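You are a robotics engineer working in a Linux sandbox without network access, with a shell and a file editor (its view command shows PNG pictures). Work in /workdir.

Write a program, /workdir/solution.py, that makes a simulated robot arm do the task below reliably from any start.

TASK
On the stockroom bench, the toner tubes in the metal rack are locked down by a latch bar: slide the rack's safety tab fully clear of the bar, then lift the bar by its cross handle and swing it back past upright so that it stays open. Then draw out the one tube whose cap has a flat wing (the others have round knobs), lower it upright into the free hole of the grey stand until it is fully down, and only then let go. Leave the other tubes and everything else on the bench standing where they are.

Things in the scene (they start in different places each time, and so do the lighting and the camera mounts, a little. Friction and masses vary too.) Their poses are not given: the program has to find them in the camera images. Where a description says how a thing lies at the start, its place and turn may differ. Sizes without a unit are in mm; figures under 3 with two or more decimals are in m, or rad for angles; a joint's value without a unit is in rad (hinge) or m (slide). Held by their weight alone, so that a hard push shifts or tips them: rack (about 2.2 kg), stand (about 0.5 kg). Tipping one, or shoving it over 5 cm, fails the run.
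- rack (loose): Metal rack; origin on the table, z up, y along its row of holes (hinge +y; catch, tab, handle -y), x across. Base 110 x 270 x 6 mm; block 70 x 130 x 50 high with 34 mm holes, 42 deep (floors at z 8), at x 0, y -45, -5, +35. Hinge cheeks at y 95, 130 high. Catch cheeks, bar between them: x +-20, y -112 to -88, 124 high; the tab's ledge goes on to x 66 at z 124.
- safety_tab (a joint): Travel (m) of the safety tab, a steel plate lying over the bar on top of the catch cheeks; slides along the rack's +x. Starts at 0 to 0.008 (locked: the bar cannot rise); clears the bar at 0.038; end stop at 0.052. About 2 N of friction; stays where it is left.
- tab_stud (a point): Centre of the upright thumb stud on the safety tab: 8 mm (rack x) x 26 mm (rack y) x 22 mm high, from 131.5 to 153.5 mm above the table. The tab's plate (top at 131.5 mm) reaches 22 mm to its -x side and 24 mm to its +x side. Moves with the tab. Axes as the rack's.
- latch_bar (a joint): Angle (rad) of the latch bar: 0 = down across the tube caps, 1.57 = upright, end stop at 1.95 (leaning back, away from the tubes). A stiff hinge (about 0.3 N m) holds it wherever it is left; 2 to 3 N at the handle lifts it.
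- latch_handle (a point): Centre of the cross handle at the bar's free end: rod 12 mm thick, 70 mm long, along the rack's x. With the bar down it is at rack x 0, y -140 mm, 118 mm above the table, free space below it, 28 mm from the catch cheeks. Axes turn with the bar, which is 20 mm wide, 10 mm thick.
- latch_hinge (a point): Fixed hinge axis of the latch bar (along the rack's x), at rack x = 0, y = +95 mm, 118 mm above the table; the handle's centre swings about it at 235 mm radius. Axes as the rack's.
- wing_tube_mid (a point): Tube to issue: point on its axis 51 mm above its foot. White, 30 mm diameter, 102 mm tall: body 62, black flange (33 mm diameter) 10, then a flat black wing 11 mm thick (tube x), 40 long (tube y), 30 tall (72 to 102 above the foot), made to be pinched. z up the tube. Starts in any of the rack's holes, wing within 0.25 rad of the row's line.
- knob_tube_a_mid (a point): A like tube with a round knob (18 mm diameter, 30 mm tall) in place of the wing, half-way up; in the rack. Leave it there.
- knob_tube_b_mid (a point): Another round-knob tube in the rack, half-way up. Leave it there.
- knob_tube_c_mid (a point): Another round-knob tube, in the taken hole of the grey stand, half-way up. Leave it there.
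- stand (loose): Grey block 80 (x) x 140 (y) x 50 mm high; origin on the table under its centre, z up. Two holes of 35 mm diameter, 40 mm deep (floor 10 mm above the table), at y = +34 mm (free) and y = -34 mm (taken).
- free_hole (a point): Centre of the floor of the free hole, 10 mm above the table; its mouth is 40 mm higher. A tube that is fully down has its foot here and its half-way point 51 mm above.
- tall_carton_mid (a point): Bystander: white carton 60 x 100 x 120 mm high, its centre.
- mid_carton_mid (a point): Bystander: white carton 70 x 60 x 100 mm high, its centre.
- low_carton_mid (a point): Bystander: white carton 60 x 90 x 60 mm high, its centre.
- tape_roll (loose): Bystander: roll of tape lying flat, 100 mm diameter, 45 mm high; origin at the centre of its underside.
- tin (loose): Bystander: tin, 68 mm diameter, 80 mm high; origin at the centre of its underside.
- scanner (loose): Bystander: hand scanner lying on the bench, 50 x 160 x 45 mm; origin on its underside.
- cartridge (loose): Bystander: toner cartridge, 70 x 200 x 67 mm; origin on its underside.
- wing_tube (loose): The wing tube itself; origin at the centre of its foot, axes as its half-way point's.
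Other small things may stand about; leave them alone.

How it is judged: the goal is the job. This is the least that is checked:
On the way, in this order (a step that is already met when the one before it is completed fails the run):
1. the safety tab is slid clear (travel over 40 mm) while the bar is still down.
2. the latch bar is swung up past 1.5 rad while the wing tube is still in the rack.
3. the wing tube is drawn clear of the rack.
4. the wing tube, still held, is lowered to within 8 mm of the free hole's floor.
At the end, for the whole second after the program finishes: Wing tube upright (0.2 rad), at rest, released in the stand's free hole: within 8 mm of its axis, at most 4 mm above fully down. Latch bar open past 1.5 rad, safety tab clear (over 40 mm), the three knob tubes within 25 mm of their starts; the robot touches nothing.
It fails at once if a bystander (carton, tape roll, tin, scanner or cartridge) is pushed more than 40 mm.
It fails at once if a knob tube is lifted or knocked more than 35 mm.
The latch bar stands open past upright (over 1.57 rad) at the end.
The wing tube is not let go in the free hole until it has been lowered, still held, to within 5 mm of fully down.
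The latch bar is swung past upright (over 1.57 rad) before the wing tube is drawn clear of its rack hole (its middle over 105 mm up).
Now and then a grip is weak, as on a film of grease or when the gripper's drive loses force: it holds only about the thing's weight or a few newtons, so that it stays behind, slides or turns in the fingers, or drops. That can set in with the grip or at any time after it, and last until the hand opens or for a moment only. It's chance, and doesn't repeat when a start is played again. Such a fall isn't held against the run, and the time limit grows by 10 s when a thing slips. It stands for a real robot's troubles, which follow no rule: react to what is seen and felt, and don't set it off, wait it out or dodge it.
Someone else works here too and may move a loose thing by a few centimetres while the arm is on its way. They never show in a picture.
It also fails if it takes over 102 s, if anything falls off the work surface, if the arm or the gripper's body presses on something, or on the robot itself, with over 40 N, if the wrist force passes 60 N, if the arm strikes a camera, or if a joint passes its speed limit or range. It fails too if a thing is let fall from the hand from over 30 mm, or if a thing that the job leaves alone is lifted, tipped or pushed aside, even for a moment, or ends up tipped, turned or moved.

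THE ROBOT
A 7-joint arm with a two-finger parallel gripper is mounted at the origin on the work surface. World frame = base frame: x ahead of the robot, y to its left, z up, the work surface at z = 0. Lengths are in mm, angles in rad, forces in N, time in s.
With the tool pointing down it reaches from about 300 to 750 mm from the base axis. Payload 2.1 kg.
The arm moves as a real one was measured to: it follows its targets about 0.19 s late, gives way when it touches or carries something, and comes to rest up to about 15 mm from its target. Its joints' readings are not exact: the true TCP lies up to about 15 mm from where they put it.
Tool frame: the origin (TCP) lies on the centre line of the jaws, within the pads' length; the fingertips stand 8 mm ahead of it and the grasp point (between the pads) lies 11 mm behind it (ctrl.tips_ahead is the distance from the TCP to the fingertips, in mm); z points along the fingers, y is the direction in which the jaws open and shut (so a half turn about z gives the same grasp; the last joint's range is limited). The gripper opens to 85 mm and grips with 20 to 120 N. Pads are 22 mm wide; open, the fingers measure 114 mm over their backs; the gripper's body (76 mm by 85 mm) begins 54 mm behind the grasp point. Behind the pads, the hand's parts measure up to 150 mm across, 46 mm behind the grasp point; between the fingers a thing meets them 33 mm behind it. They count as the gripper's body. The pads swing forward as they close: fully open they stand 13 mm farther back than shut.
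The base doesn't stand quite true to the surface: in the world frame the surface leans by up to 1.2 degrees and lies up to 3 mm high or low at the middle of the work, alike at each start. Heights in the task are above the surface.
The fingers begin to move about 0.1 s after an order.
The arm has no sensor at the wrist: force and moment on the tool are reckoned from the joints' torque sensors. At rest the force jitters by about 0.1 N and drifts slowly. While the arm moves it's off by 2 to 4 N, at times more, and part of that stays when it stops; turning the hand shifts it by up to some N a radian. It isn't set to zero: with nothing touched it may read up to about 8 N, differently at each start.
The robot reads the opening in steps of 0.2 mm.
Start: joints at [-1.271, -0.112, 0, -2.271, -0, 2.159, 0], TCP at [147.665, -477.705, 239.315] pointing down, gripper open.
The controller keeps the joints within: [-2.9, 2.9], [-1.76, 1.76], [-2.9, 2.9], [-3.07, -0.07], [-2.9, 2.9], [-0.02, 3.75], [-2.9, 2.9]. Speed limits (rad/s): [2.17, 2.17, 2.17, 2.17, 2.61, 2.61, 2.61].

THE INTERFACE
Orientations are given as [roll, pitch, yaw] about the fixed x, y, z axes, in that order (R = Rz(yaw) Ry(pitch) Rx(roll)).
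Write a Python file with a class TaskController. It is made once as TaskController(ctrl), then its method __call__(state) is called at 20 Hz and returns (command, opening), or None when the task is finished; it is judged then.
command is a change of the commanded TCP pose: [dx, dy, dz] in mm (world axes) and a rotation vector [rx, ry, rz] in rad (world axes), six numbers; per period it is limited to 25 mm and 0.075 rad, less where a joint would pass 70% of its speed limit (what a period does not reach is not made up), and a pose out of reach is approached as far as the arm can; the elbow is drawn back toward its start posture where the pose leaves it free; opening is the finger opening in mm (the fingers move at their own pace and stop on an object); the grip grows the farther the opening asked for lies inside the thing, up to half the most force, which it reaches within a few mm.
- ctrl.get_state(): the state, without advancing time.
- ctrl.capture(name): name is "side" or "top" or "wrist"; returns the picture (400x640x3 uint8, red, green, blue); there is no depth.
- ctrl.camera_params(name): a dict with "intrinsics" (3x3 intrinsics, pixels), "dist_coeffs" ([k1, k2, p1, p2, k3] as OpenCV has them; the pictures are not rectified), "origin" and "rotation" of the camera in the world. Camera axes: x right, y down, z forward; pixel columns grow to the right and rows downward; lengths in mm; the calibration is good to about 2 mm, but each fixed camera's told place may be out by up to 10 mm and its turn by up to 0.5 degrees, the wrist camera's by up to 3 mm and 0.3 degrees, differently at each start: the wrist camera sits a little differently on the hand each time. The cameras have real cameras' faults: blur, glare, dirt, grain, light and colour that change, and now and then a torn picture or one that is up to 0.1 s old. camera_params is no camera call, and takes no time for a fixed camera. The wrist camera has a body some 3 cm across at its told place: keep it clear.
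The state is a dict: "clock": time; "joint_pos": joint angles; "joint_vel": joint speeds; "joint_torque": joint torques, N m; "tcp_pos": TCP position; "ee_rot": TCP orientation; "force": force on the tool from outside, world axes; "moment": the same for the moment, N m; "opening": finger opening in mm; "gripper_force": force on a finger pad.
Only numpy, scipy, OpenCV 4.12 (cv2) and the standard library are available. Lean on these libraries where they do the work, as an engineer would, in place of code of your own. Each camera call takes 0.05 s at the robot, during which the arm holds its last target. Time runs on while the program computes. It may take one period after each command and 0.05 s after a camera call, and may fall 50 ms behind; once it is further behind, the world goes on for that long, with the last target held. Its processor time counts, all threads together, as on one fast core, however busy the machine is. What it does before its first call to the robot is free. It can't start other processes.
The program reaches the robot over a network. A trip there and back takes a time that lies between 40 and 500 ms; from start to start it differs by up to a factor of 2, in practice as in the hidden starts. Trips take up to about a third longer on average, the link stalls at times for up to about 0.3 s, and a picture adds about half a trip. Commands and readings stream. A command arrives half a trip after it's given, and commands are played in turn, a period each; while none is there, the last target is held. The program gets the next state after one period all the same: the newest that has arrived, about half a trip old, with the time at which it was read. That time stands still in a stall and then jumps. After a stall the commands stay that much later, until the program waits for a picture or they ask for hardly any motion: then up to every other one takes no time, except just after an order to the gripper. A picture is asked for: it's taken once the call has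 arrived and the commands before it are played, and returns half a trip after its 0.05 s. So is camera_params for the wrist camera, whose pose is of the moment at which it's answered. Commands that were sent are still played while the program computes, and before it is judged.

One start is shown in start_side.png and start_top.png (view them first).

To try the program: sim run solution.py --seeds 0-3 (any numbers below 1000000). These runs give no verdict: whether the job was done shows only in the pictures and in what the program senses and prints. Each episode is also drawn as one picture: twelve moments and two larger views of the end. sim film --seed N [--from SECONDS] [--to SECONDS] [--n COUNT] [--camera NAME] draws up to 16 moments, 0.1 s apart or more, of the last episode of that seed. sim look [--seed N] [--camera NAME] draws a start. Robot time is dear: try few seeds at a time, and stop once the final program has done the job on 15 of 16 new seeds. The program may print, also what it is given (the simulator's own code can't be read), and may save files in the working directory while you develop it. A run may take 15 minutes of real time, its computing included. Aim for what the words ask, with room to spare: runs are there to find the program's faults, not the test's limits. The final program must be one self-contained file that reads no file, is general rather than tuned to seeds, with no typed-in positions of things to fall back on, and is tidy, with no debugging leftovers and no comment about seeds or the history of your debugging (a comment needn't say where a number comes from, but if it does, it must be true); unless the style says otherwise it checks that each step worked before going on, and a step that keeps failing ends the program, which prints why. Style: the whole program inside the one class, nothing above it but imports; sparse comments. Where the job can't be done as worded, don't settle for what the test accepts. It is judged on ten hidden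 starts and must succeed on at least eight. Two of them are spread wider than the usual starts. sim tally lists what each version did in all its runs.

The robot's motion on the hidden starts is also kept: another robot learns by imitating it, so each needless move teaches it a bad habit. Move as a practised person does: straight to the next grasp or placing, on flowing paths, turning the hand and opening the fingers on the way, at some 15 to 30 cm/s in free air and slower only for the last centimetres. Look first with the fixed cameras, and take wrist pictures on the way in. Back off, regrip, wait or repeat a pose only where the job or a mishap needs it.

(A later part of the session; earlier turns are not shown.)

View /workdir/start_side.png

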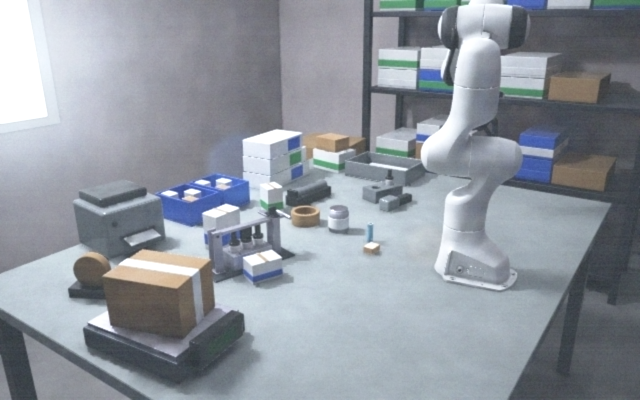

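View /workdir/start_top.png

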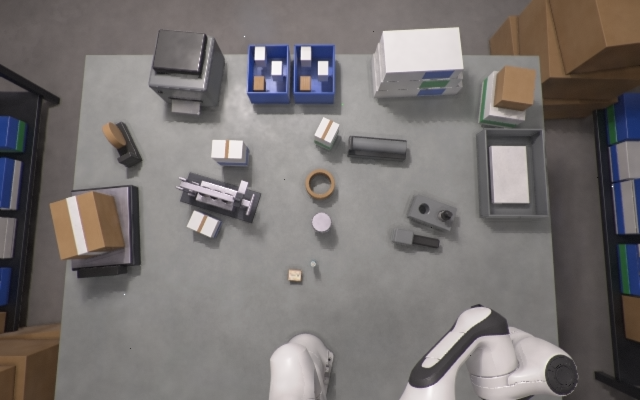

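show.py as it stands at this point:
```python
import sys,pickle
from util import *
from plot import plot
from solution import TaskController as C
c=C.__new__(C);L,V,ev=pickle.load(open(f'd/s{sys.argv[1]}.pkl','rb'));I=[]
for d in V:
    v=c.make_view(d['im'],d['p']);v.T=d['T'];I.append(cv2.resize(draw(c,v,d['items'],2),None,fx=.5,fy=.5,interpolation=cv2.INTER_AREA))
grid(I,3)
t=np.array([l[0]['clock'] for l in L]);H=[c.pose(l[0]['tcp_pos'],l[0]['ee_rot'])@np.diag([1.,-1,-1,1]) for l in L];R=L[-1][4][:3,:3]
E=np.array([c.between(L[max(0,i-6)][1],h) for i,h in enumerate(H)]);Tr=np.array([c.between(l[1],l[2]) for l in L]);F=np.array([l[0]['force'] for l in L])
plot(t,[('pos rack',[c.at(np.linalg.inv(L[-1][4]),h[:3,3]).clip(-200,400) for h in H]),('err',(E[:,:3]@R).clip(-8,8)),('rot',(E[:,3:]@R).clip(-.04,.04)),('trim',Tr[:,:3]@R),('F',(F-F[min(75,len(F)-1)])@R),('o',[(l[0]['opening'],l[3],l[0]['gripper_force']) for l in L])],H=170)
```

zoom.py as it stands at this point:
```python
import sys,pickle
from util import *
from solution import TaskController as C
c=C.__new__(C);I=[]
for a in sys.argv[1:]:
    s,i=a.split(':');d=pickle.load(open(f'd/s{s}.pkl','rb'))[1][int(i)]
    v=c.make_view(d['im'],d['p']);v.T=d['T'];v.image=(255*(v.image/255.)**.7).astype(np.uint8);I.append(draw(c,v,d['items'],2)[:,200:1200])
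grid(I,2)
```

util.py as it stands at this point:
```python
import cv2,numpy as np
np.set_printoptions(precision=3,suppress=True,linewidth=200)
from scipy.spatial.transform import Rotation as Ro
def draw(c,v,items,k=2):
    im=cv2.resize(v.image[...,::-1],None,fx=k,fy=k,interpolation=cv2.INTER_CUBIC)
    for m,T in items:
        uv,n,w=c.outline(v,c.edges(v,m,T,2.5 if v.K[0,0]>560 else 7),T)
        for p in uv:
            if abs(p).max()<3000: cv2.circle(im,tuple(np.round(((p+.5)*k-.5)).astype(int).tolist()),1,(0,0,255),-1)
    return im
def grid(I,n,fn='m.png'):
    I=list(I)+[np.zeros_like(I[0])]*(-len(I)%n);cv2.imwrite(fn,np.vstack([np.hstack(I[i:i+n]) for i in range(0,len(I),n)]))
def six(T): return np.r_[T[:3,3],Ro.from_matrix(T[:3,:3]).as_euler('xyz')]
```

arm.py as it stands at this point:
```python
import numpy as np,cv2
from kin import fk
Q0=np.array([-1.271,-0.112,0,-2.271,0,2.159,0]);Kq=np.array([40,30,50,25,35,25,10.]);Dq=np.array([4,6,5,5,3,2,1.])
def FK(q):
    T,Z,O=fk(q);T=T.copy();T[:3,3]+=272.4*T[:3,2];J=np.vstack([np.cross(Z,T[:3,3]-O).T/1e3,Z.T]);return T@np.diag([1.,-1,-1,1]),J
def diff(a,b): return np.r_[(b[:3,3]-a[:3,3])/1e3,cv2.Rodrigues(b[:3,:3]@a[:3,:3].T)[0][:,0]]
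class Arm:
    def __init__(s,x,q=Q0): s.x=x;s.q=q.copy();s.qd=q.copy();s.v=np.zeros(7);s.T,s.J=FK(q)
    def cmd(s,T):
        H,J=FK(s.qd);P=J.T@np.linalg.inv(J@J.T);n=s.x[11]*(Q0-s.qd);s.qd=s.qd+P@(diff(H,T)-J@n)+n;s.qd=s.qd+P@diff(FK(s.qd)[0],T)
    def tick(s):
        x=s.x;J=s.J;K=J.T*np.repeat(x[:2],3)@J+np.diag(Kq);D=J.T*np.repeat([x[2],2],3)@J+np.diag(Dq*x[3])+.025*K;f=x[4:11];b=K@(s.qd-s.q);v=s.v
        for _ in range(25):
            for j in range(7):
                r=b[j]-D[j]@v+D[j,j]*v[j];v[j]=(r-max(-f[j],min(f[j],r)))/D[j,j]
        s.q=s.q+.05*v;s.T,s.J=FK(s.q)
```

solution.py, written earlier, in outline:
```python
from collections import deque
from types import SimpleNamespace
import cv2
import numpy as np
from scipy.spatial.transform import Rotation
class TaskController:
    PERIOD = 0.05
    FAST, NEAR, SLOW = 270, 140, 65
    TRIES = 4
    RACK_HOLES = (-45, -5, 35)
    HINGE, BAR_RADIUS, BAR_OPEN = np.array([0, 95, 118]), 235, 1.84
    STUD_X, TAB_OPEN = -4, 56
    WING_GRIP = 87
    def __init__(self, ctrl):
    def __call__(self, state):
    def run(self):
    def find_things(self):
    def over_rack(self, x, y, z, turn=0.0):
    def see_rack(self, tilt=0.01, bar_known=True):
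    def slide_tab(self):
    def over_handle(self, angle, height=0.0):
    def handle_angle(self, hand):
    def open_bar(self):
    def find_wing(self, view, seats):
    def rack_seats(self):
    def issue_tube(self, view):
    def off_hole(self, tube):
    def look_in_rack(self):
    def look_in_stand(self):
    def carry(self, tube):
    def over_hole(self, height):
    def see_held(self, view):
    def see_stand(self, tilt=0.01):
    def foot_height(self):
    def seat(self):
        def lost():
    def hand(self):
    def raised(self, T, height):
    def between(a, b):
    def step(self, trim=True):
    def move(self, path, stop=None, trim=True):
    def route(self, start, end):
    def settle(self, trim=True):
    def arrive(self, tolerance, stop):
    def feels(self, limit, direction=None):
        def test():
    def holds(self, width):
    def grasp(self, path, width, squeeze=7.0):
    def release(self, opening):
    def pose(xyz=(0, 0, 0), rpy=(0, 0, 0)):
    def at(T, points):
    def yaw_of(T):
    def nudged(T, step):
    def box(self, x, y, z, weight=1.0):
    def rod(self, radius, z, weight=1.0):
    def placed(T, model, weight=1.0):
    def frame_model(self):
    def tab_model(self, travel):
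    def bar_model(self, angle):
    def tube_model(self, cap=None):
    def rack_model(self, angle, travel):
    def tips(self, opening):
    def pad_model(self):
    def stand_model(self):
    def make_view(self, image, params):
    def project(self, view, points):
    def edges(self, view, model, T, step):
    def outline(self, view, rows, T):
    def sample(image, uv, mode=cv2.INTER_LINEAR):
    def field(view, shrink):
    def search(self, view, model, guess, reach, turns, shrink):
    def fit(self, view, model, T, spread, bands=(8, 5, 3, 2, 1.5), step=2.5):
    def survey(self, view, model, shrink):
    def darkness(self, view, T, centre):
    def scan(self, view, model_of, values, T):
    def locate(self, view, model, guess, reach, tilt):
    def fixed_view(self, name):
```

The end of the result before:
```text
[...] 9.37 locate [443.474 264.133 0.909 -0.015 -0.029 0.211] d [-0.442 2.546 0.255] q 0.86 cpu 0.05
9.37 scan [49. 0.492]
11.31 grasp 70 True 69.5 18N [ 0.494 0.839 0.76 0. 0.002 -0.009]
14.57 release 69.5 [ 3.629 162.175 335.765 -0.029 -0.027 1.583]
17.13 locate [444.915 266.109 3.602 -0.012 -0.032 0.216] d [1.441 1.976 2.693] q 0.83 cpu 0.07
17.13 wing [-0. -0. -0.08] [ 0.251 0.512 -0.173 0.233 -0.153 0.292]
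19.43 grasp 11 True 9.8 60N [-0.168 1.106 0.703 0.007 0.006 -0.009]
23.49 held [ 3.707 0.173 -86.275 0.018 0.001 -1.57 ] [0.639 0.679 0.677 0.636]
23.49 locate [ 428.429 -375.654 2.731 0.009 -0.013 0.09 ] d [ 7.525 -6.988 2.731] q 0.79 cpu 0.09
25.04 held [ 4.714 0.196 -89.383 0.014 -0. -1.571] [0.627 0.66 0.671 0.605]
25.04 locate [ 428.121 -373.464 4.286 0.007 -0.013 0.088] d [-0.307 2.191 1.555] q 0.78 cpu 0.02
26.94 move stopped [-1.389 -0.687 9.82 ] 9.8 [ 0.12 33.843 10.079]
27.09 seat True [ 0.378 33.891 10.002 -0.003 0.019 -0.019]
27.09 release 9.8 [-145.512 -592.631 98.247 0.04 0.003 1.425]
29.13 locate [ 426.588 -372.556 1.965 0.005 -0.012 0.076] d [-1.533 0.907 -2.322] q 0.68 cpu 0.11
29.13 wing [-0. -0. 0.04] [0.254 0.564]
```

```bash
cd /workdir; python3 show.py 4; python3 zoom.py 4:7 5:6 3:5 0:6; cp m2.png m3.png; cp m.png m4.png; python3 show.py 5
```

View /workdir/m4.png

View /workdir/m3.png

View /workdir/m2.png

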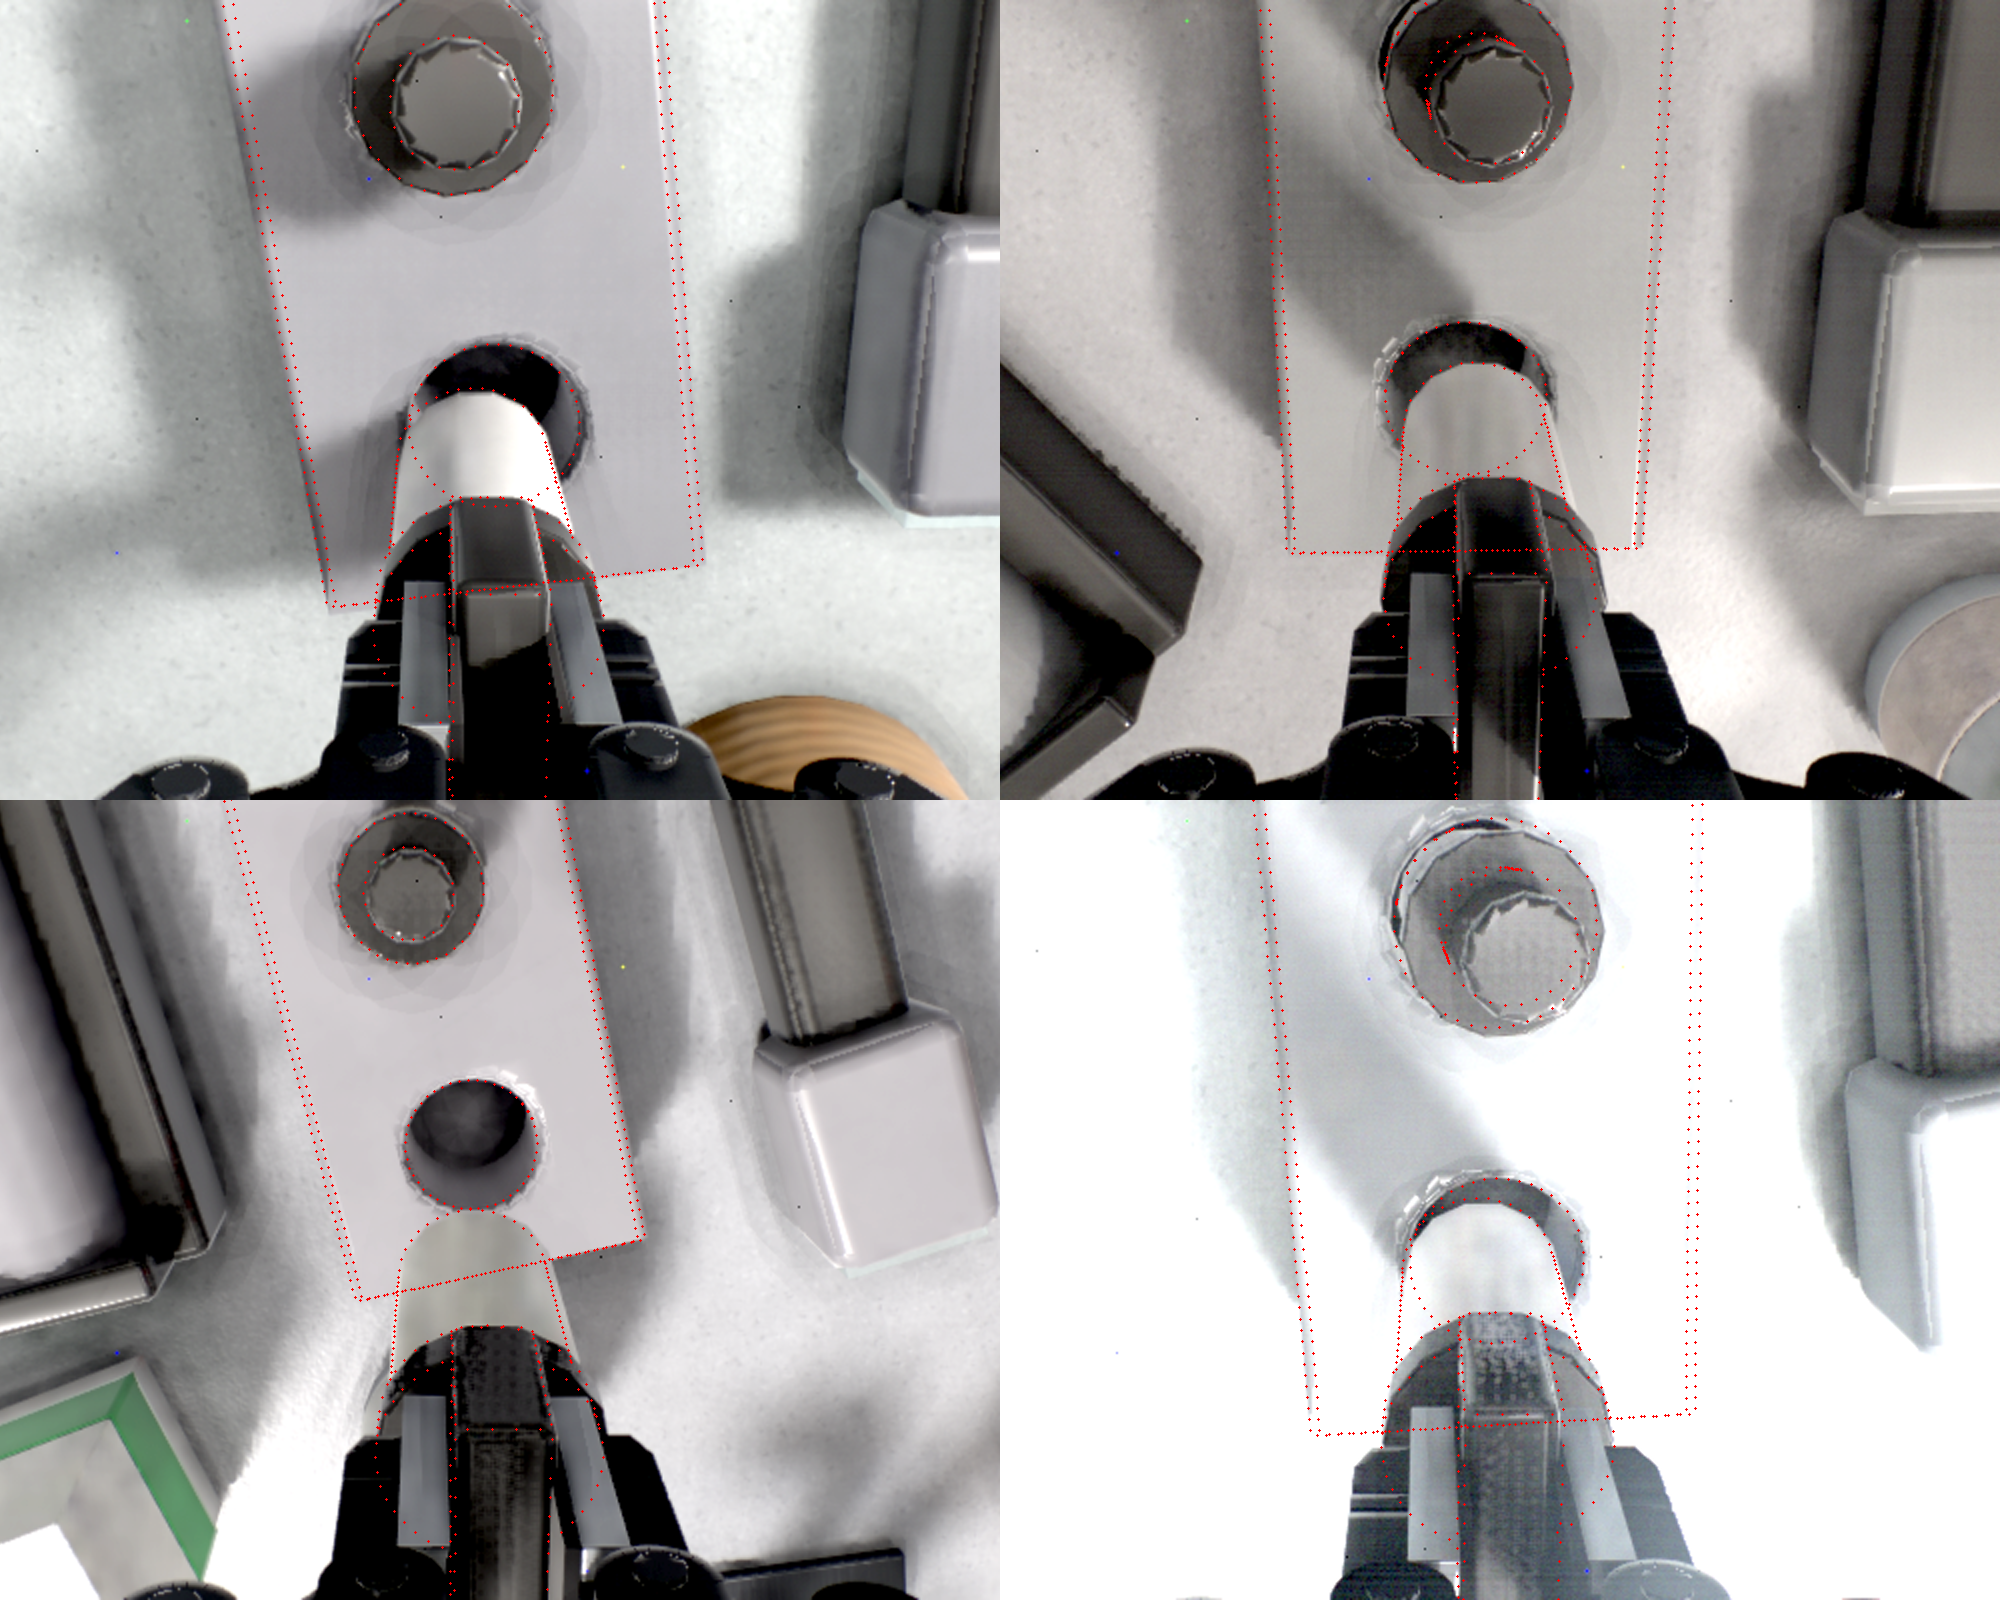

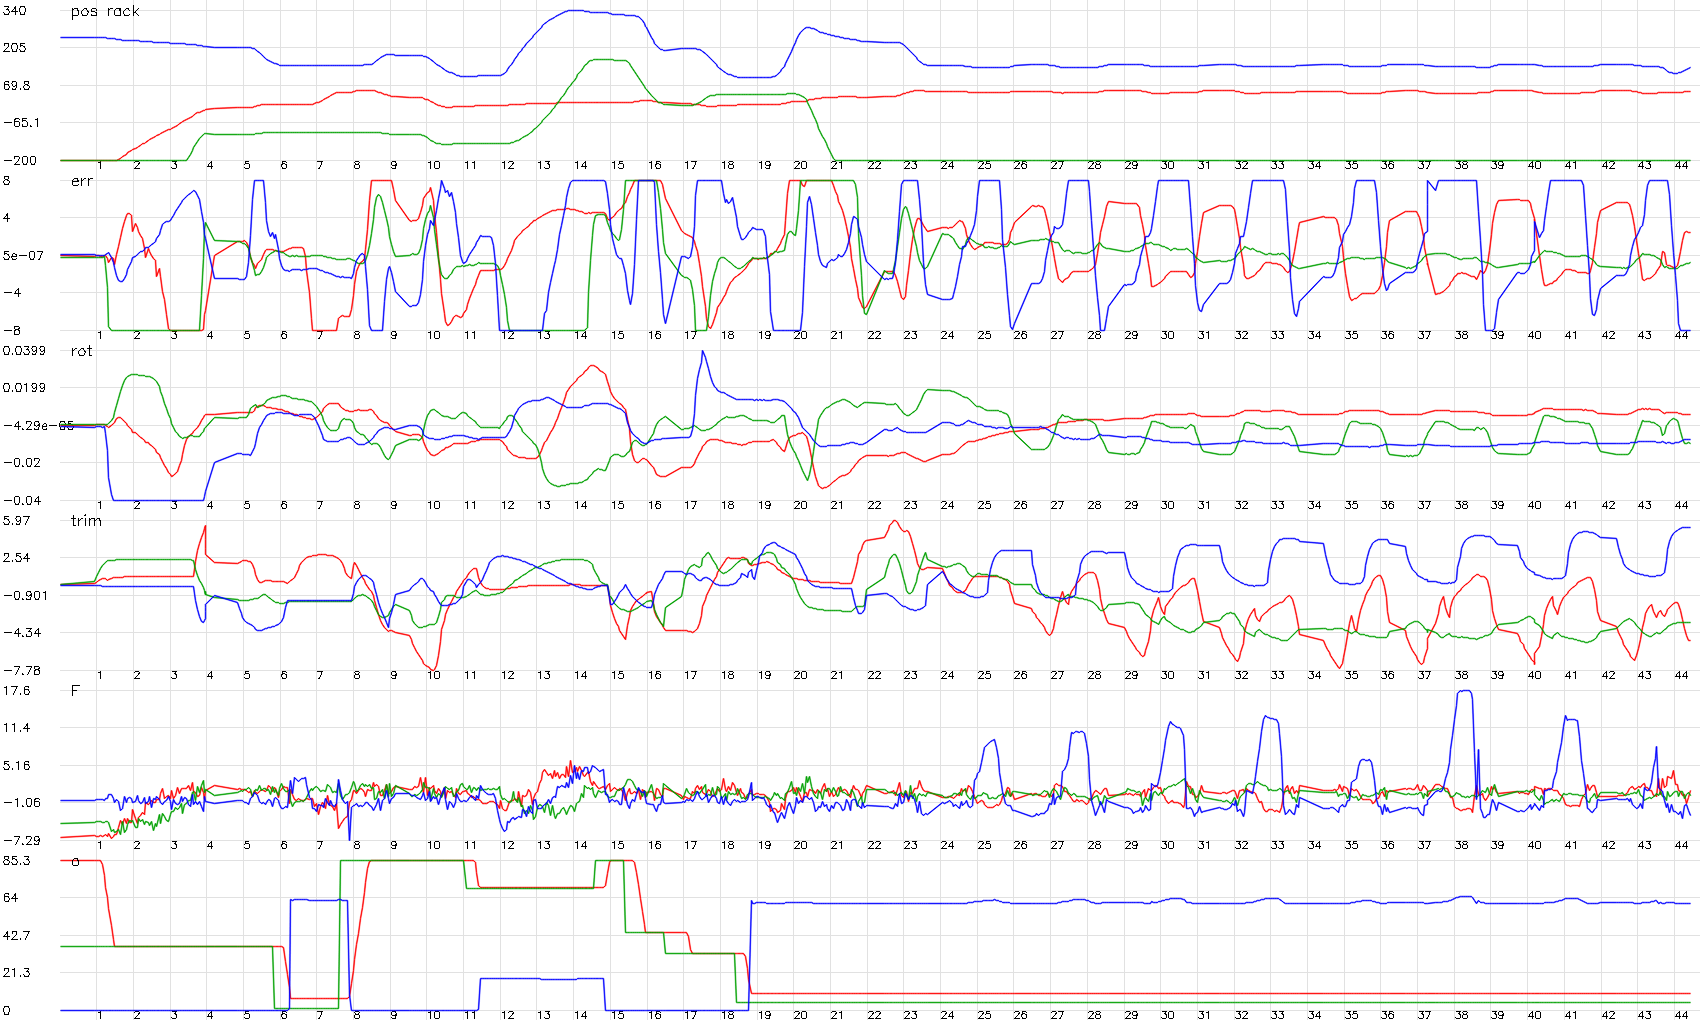

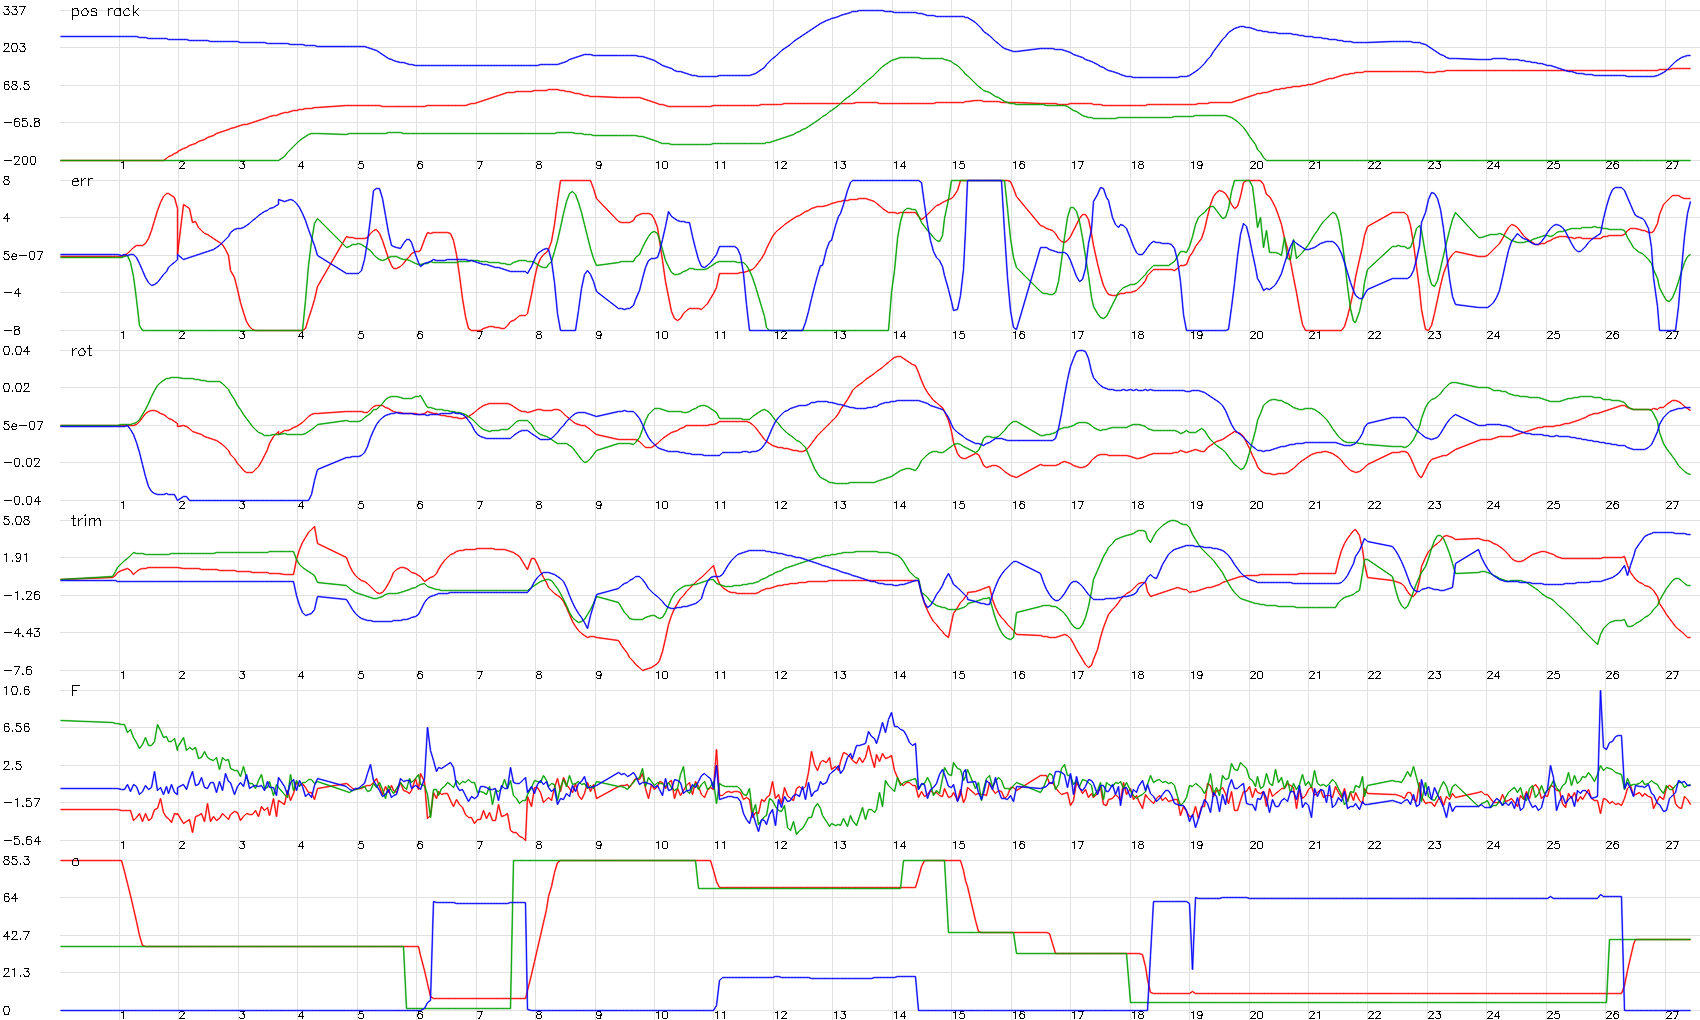

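```bash
cd /workdir; mkdir -p A; cp d/s{0,3,4,5,8,c1,c2}.pkl A/; cat > t13.py <<'E'
import pickle,glob,sys
from util import *
from arm import FK
from scipy.optimize import least_squares
from solution import TaskController as C
c=C.__new__(C);inv=np.linalg.inv
G=[];X=[];Y=[]
for f in sorted(glob.glob(sys.argv[1])):
    L,V,ev=pickle.load(open(f,'rb'));g={}
    for i,d in enumerate(V[2:]):
        H=FK(d['st']['joint_pos'])[0]
        for m,T in d['items']:
            if abs(m[0][2][0]-55)<1: k,p=('r',d['bar']>1),(0,-100,140) if d['bar']<1 else (0,0,70)
            elif abs(m[0][2][0]-40)<1 and H[2,3]>140: k,p='s',(0,34,50)
            else: continue
            if H[2,3]>110: g.setdefault(k,[]).append((d['st']['joint_pos'],inv(H)@T,np.array(p),np.linalg.norm(FK(d['st']['joint_pos'])[1][:3]@d['st']['joint_vel'])*1e3))
    G+=[x[:6] for x in g.values()];print(f,[np.round([a[3] for a in x]) for x in g.values()])
    P=np.array([l[0]['tcp_pos'] for l in L]);S=np.array([l[2][:3,3] for l in L]);R=np.array([l[1][:3,3] for l in L]);t=np.array([l[0]['clock'] for l in L]);s=np.zeros(3);ss=[]
    for i in range(len(L)):
        a=np.arctan2(P[i,1],P[i,0]);B=c.pose(rpy=(0,0,a))[:3,:3];s=s+(R[i]-R[max(i-1,0)])@B/6;s/=max(1,np.linalg.norm(s));ss.append(s)
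        if i>12 and t[i]-t[i-9]<.55 and L[i][0]['gripper_force']==0 and np.linalg.norm(R[i-3]-R[i-9])<50:
            X.append(np.r_[ss[i-6],(R[i-3]-R[i-9])@B/30,1]);Y.append((S[i-9:i-2].mean(0)-P[i])@B)
X,Y=np.array(X),np.array(Y);W=np.linalg.lstsq(X,Y,rcond=None)[0];print(W.T,Y.std(0),(Y-X@W).std(0))
def res(x,parts=False):
    a,b,h=[],[],[]
    for g in G:
        Ts=[FK(q+x[:7])[0]@c.pose(rpy=x[7:10])@T for q,T,p,_ in g];P=np.array([c.at(T,g[0][2]) for T in Ts])
        if len(g)>1:a+=list(P-P.mean(0))
        b+=[np.mean([T[:2,2] for T in Ts],0)-x[10:12]];p=P.mean(0);h+=[p[2]-g[0][2][2]+(p[:2]-[500,0])@x[10:12]-x[12]*100]
    a,b,h=map(np.array,(a,b,h))
    if parts:return a.std(0),np.sqrt((b**2).mean(0)),np.sqrt((h**2).mean())
    return np.r_[(a/[.7,.7,1.5]).ravel(),b.ravel()/.006,h/2,x/pr]
print(res(np.zeros(13),1))
for pr in (np.r_[[.02]*7,[1e-5]*3,.015,.015,.05],np.r_[[1e-5]*7,[.03]*3,.015,.015,.05],np.r_[[.02]*7,[.01]*3,.015,.015,.05]):
    r=least_squares(res,np.zeros(13),loss='soft_l1');print(r.x,r.cost,res(r.x,1))
E
python3 t13.py 'A/*'
```

```text
A/s0.pkl [array([21.,  6.]), array([19.]), array([11.,  2., 13.])]
A/s3.pkl [array([15.,  7.]), array([0.]), array([3., 6., 9.])]
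A/s4.pkl [array([6., 3.]), array([18.]), array([12., 10.,  6.,  2.,  3.,  0.,  4.,  2.,  1.])]
A/s5.pkl [array([17.,  7.]), array([21.]), array([ 7., 13., 14.])]
A/s8.pkl [array([9., 4.]), array([0.]), array([ 9.,  2., 14.])]
A/sc1.pkl [array([13.,  7.]), array([3., 6., 2., 1.]), array([7., 1., 3., 7., 6., 7.])]
A/sc2.pkl [array([ 6., 10.]), array([19., 10., 11.,  3.]), array([14.,  1.,  6.,  7.,  7.,  8.])]
[[ 6.953 -0.028 -5.148  8.665  4.669  2.677 -3.519]
 [-1.035  0.916 -0.482 -2.141  8.918 -0.608 -0.796]
 [-2.009 -3.08   2.349 -0.313  0.187 10.034  1.29 ]] [7.026 3.943 8.389] [3.47  3.299 5.126]
(array([0.77 , 1.013, 0.872]), array([0.03 , 0.012]), np.float64(5.39068965470043))
[-0.002  0.016 -0.     0.021  0.018 -0.016 -0.01   0.     0.     0.    -0.018 -0.002  0.038] 80.05346501942792 (array([0.687, 0.678, 0.915]), array([0.008, 0.011]), np.float64(1.984740484086965))
[ 0.     0.    -0.     0.     0.    -0.    -0.     0.014 -0.009  0.019 -0.017  0.     0.045] 90.39928202804168 (array([0.664, 0.79 , 0.874]), array([0.012, 0.01 ]), np.float64(2.056028977291908))
[-0.002  0.019 -0.001  0.019  0.022 -0.005 -0.008  0.015  0.006  0.002 -0.008 -0.001  0.022] 74.14658190216252 (array([0.644, 0.691, 0.903]), array([0.008, 0.009]), np.float64(1.9072089737796092))
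```

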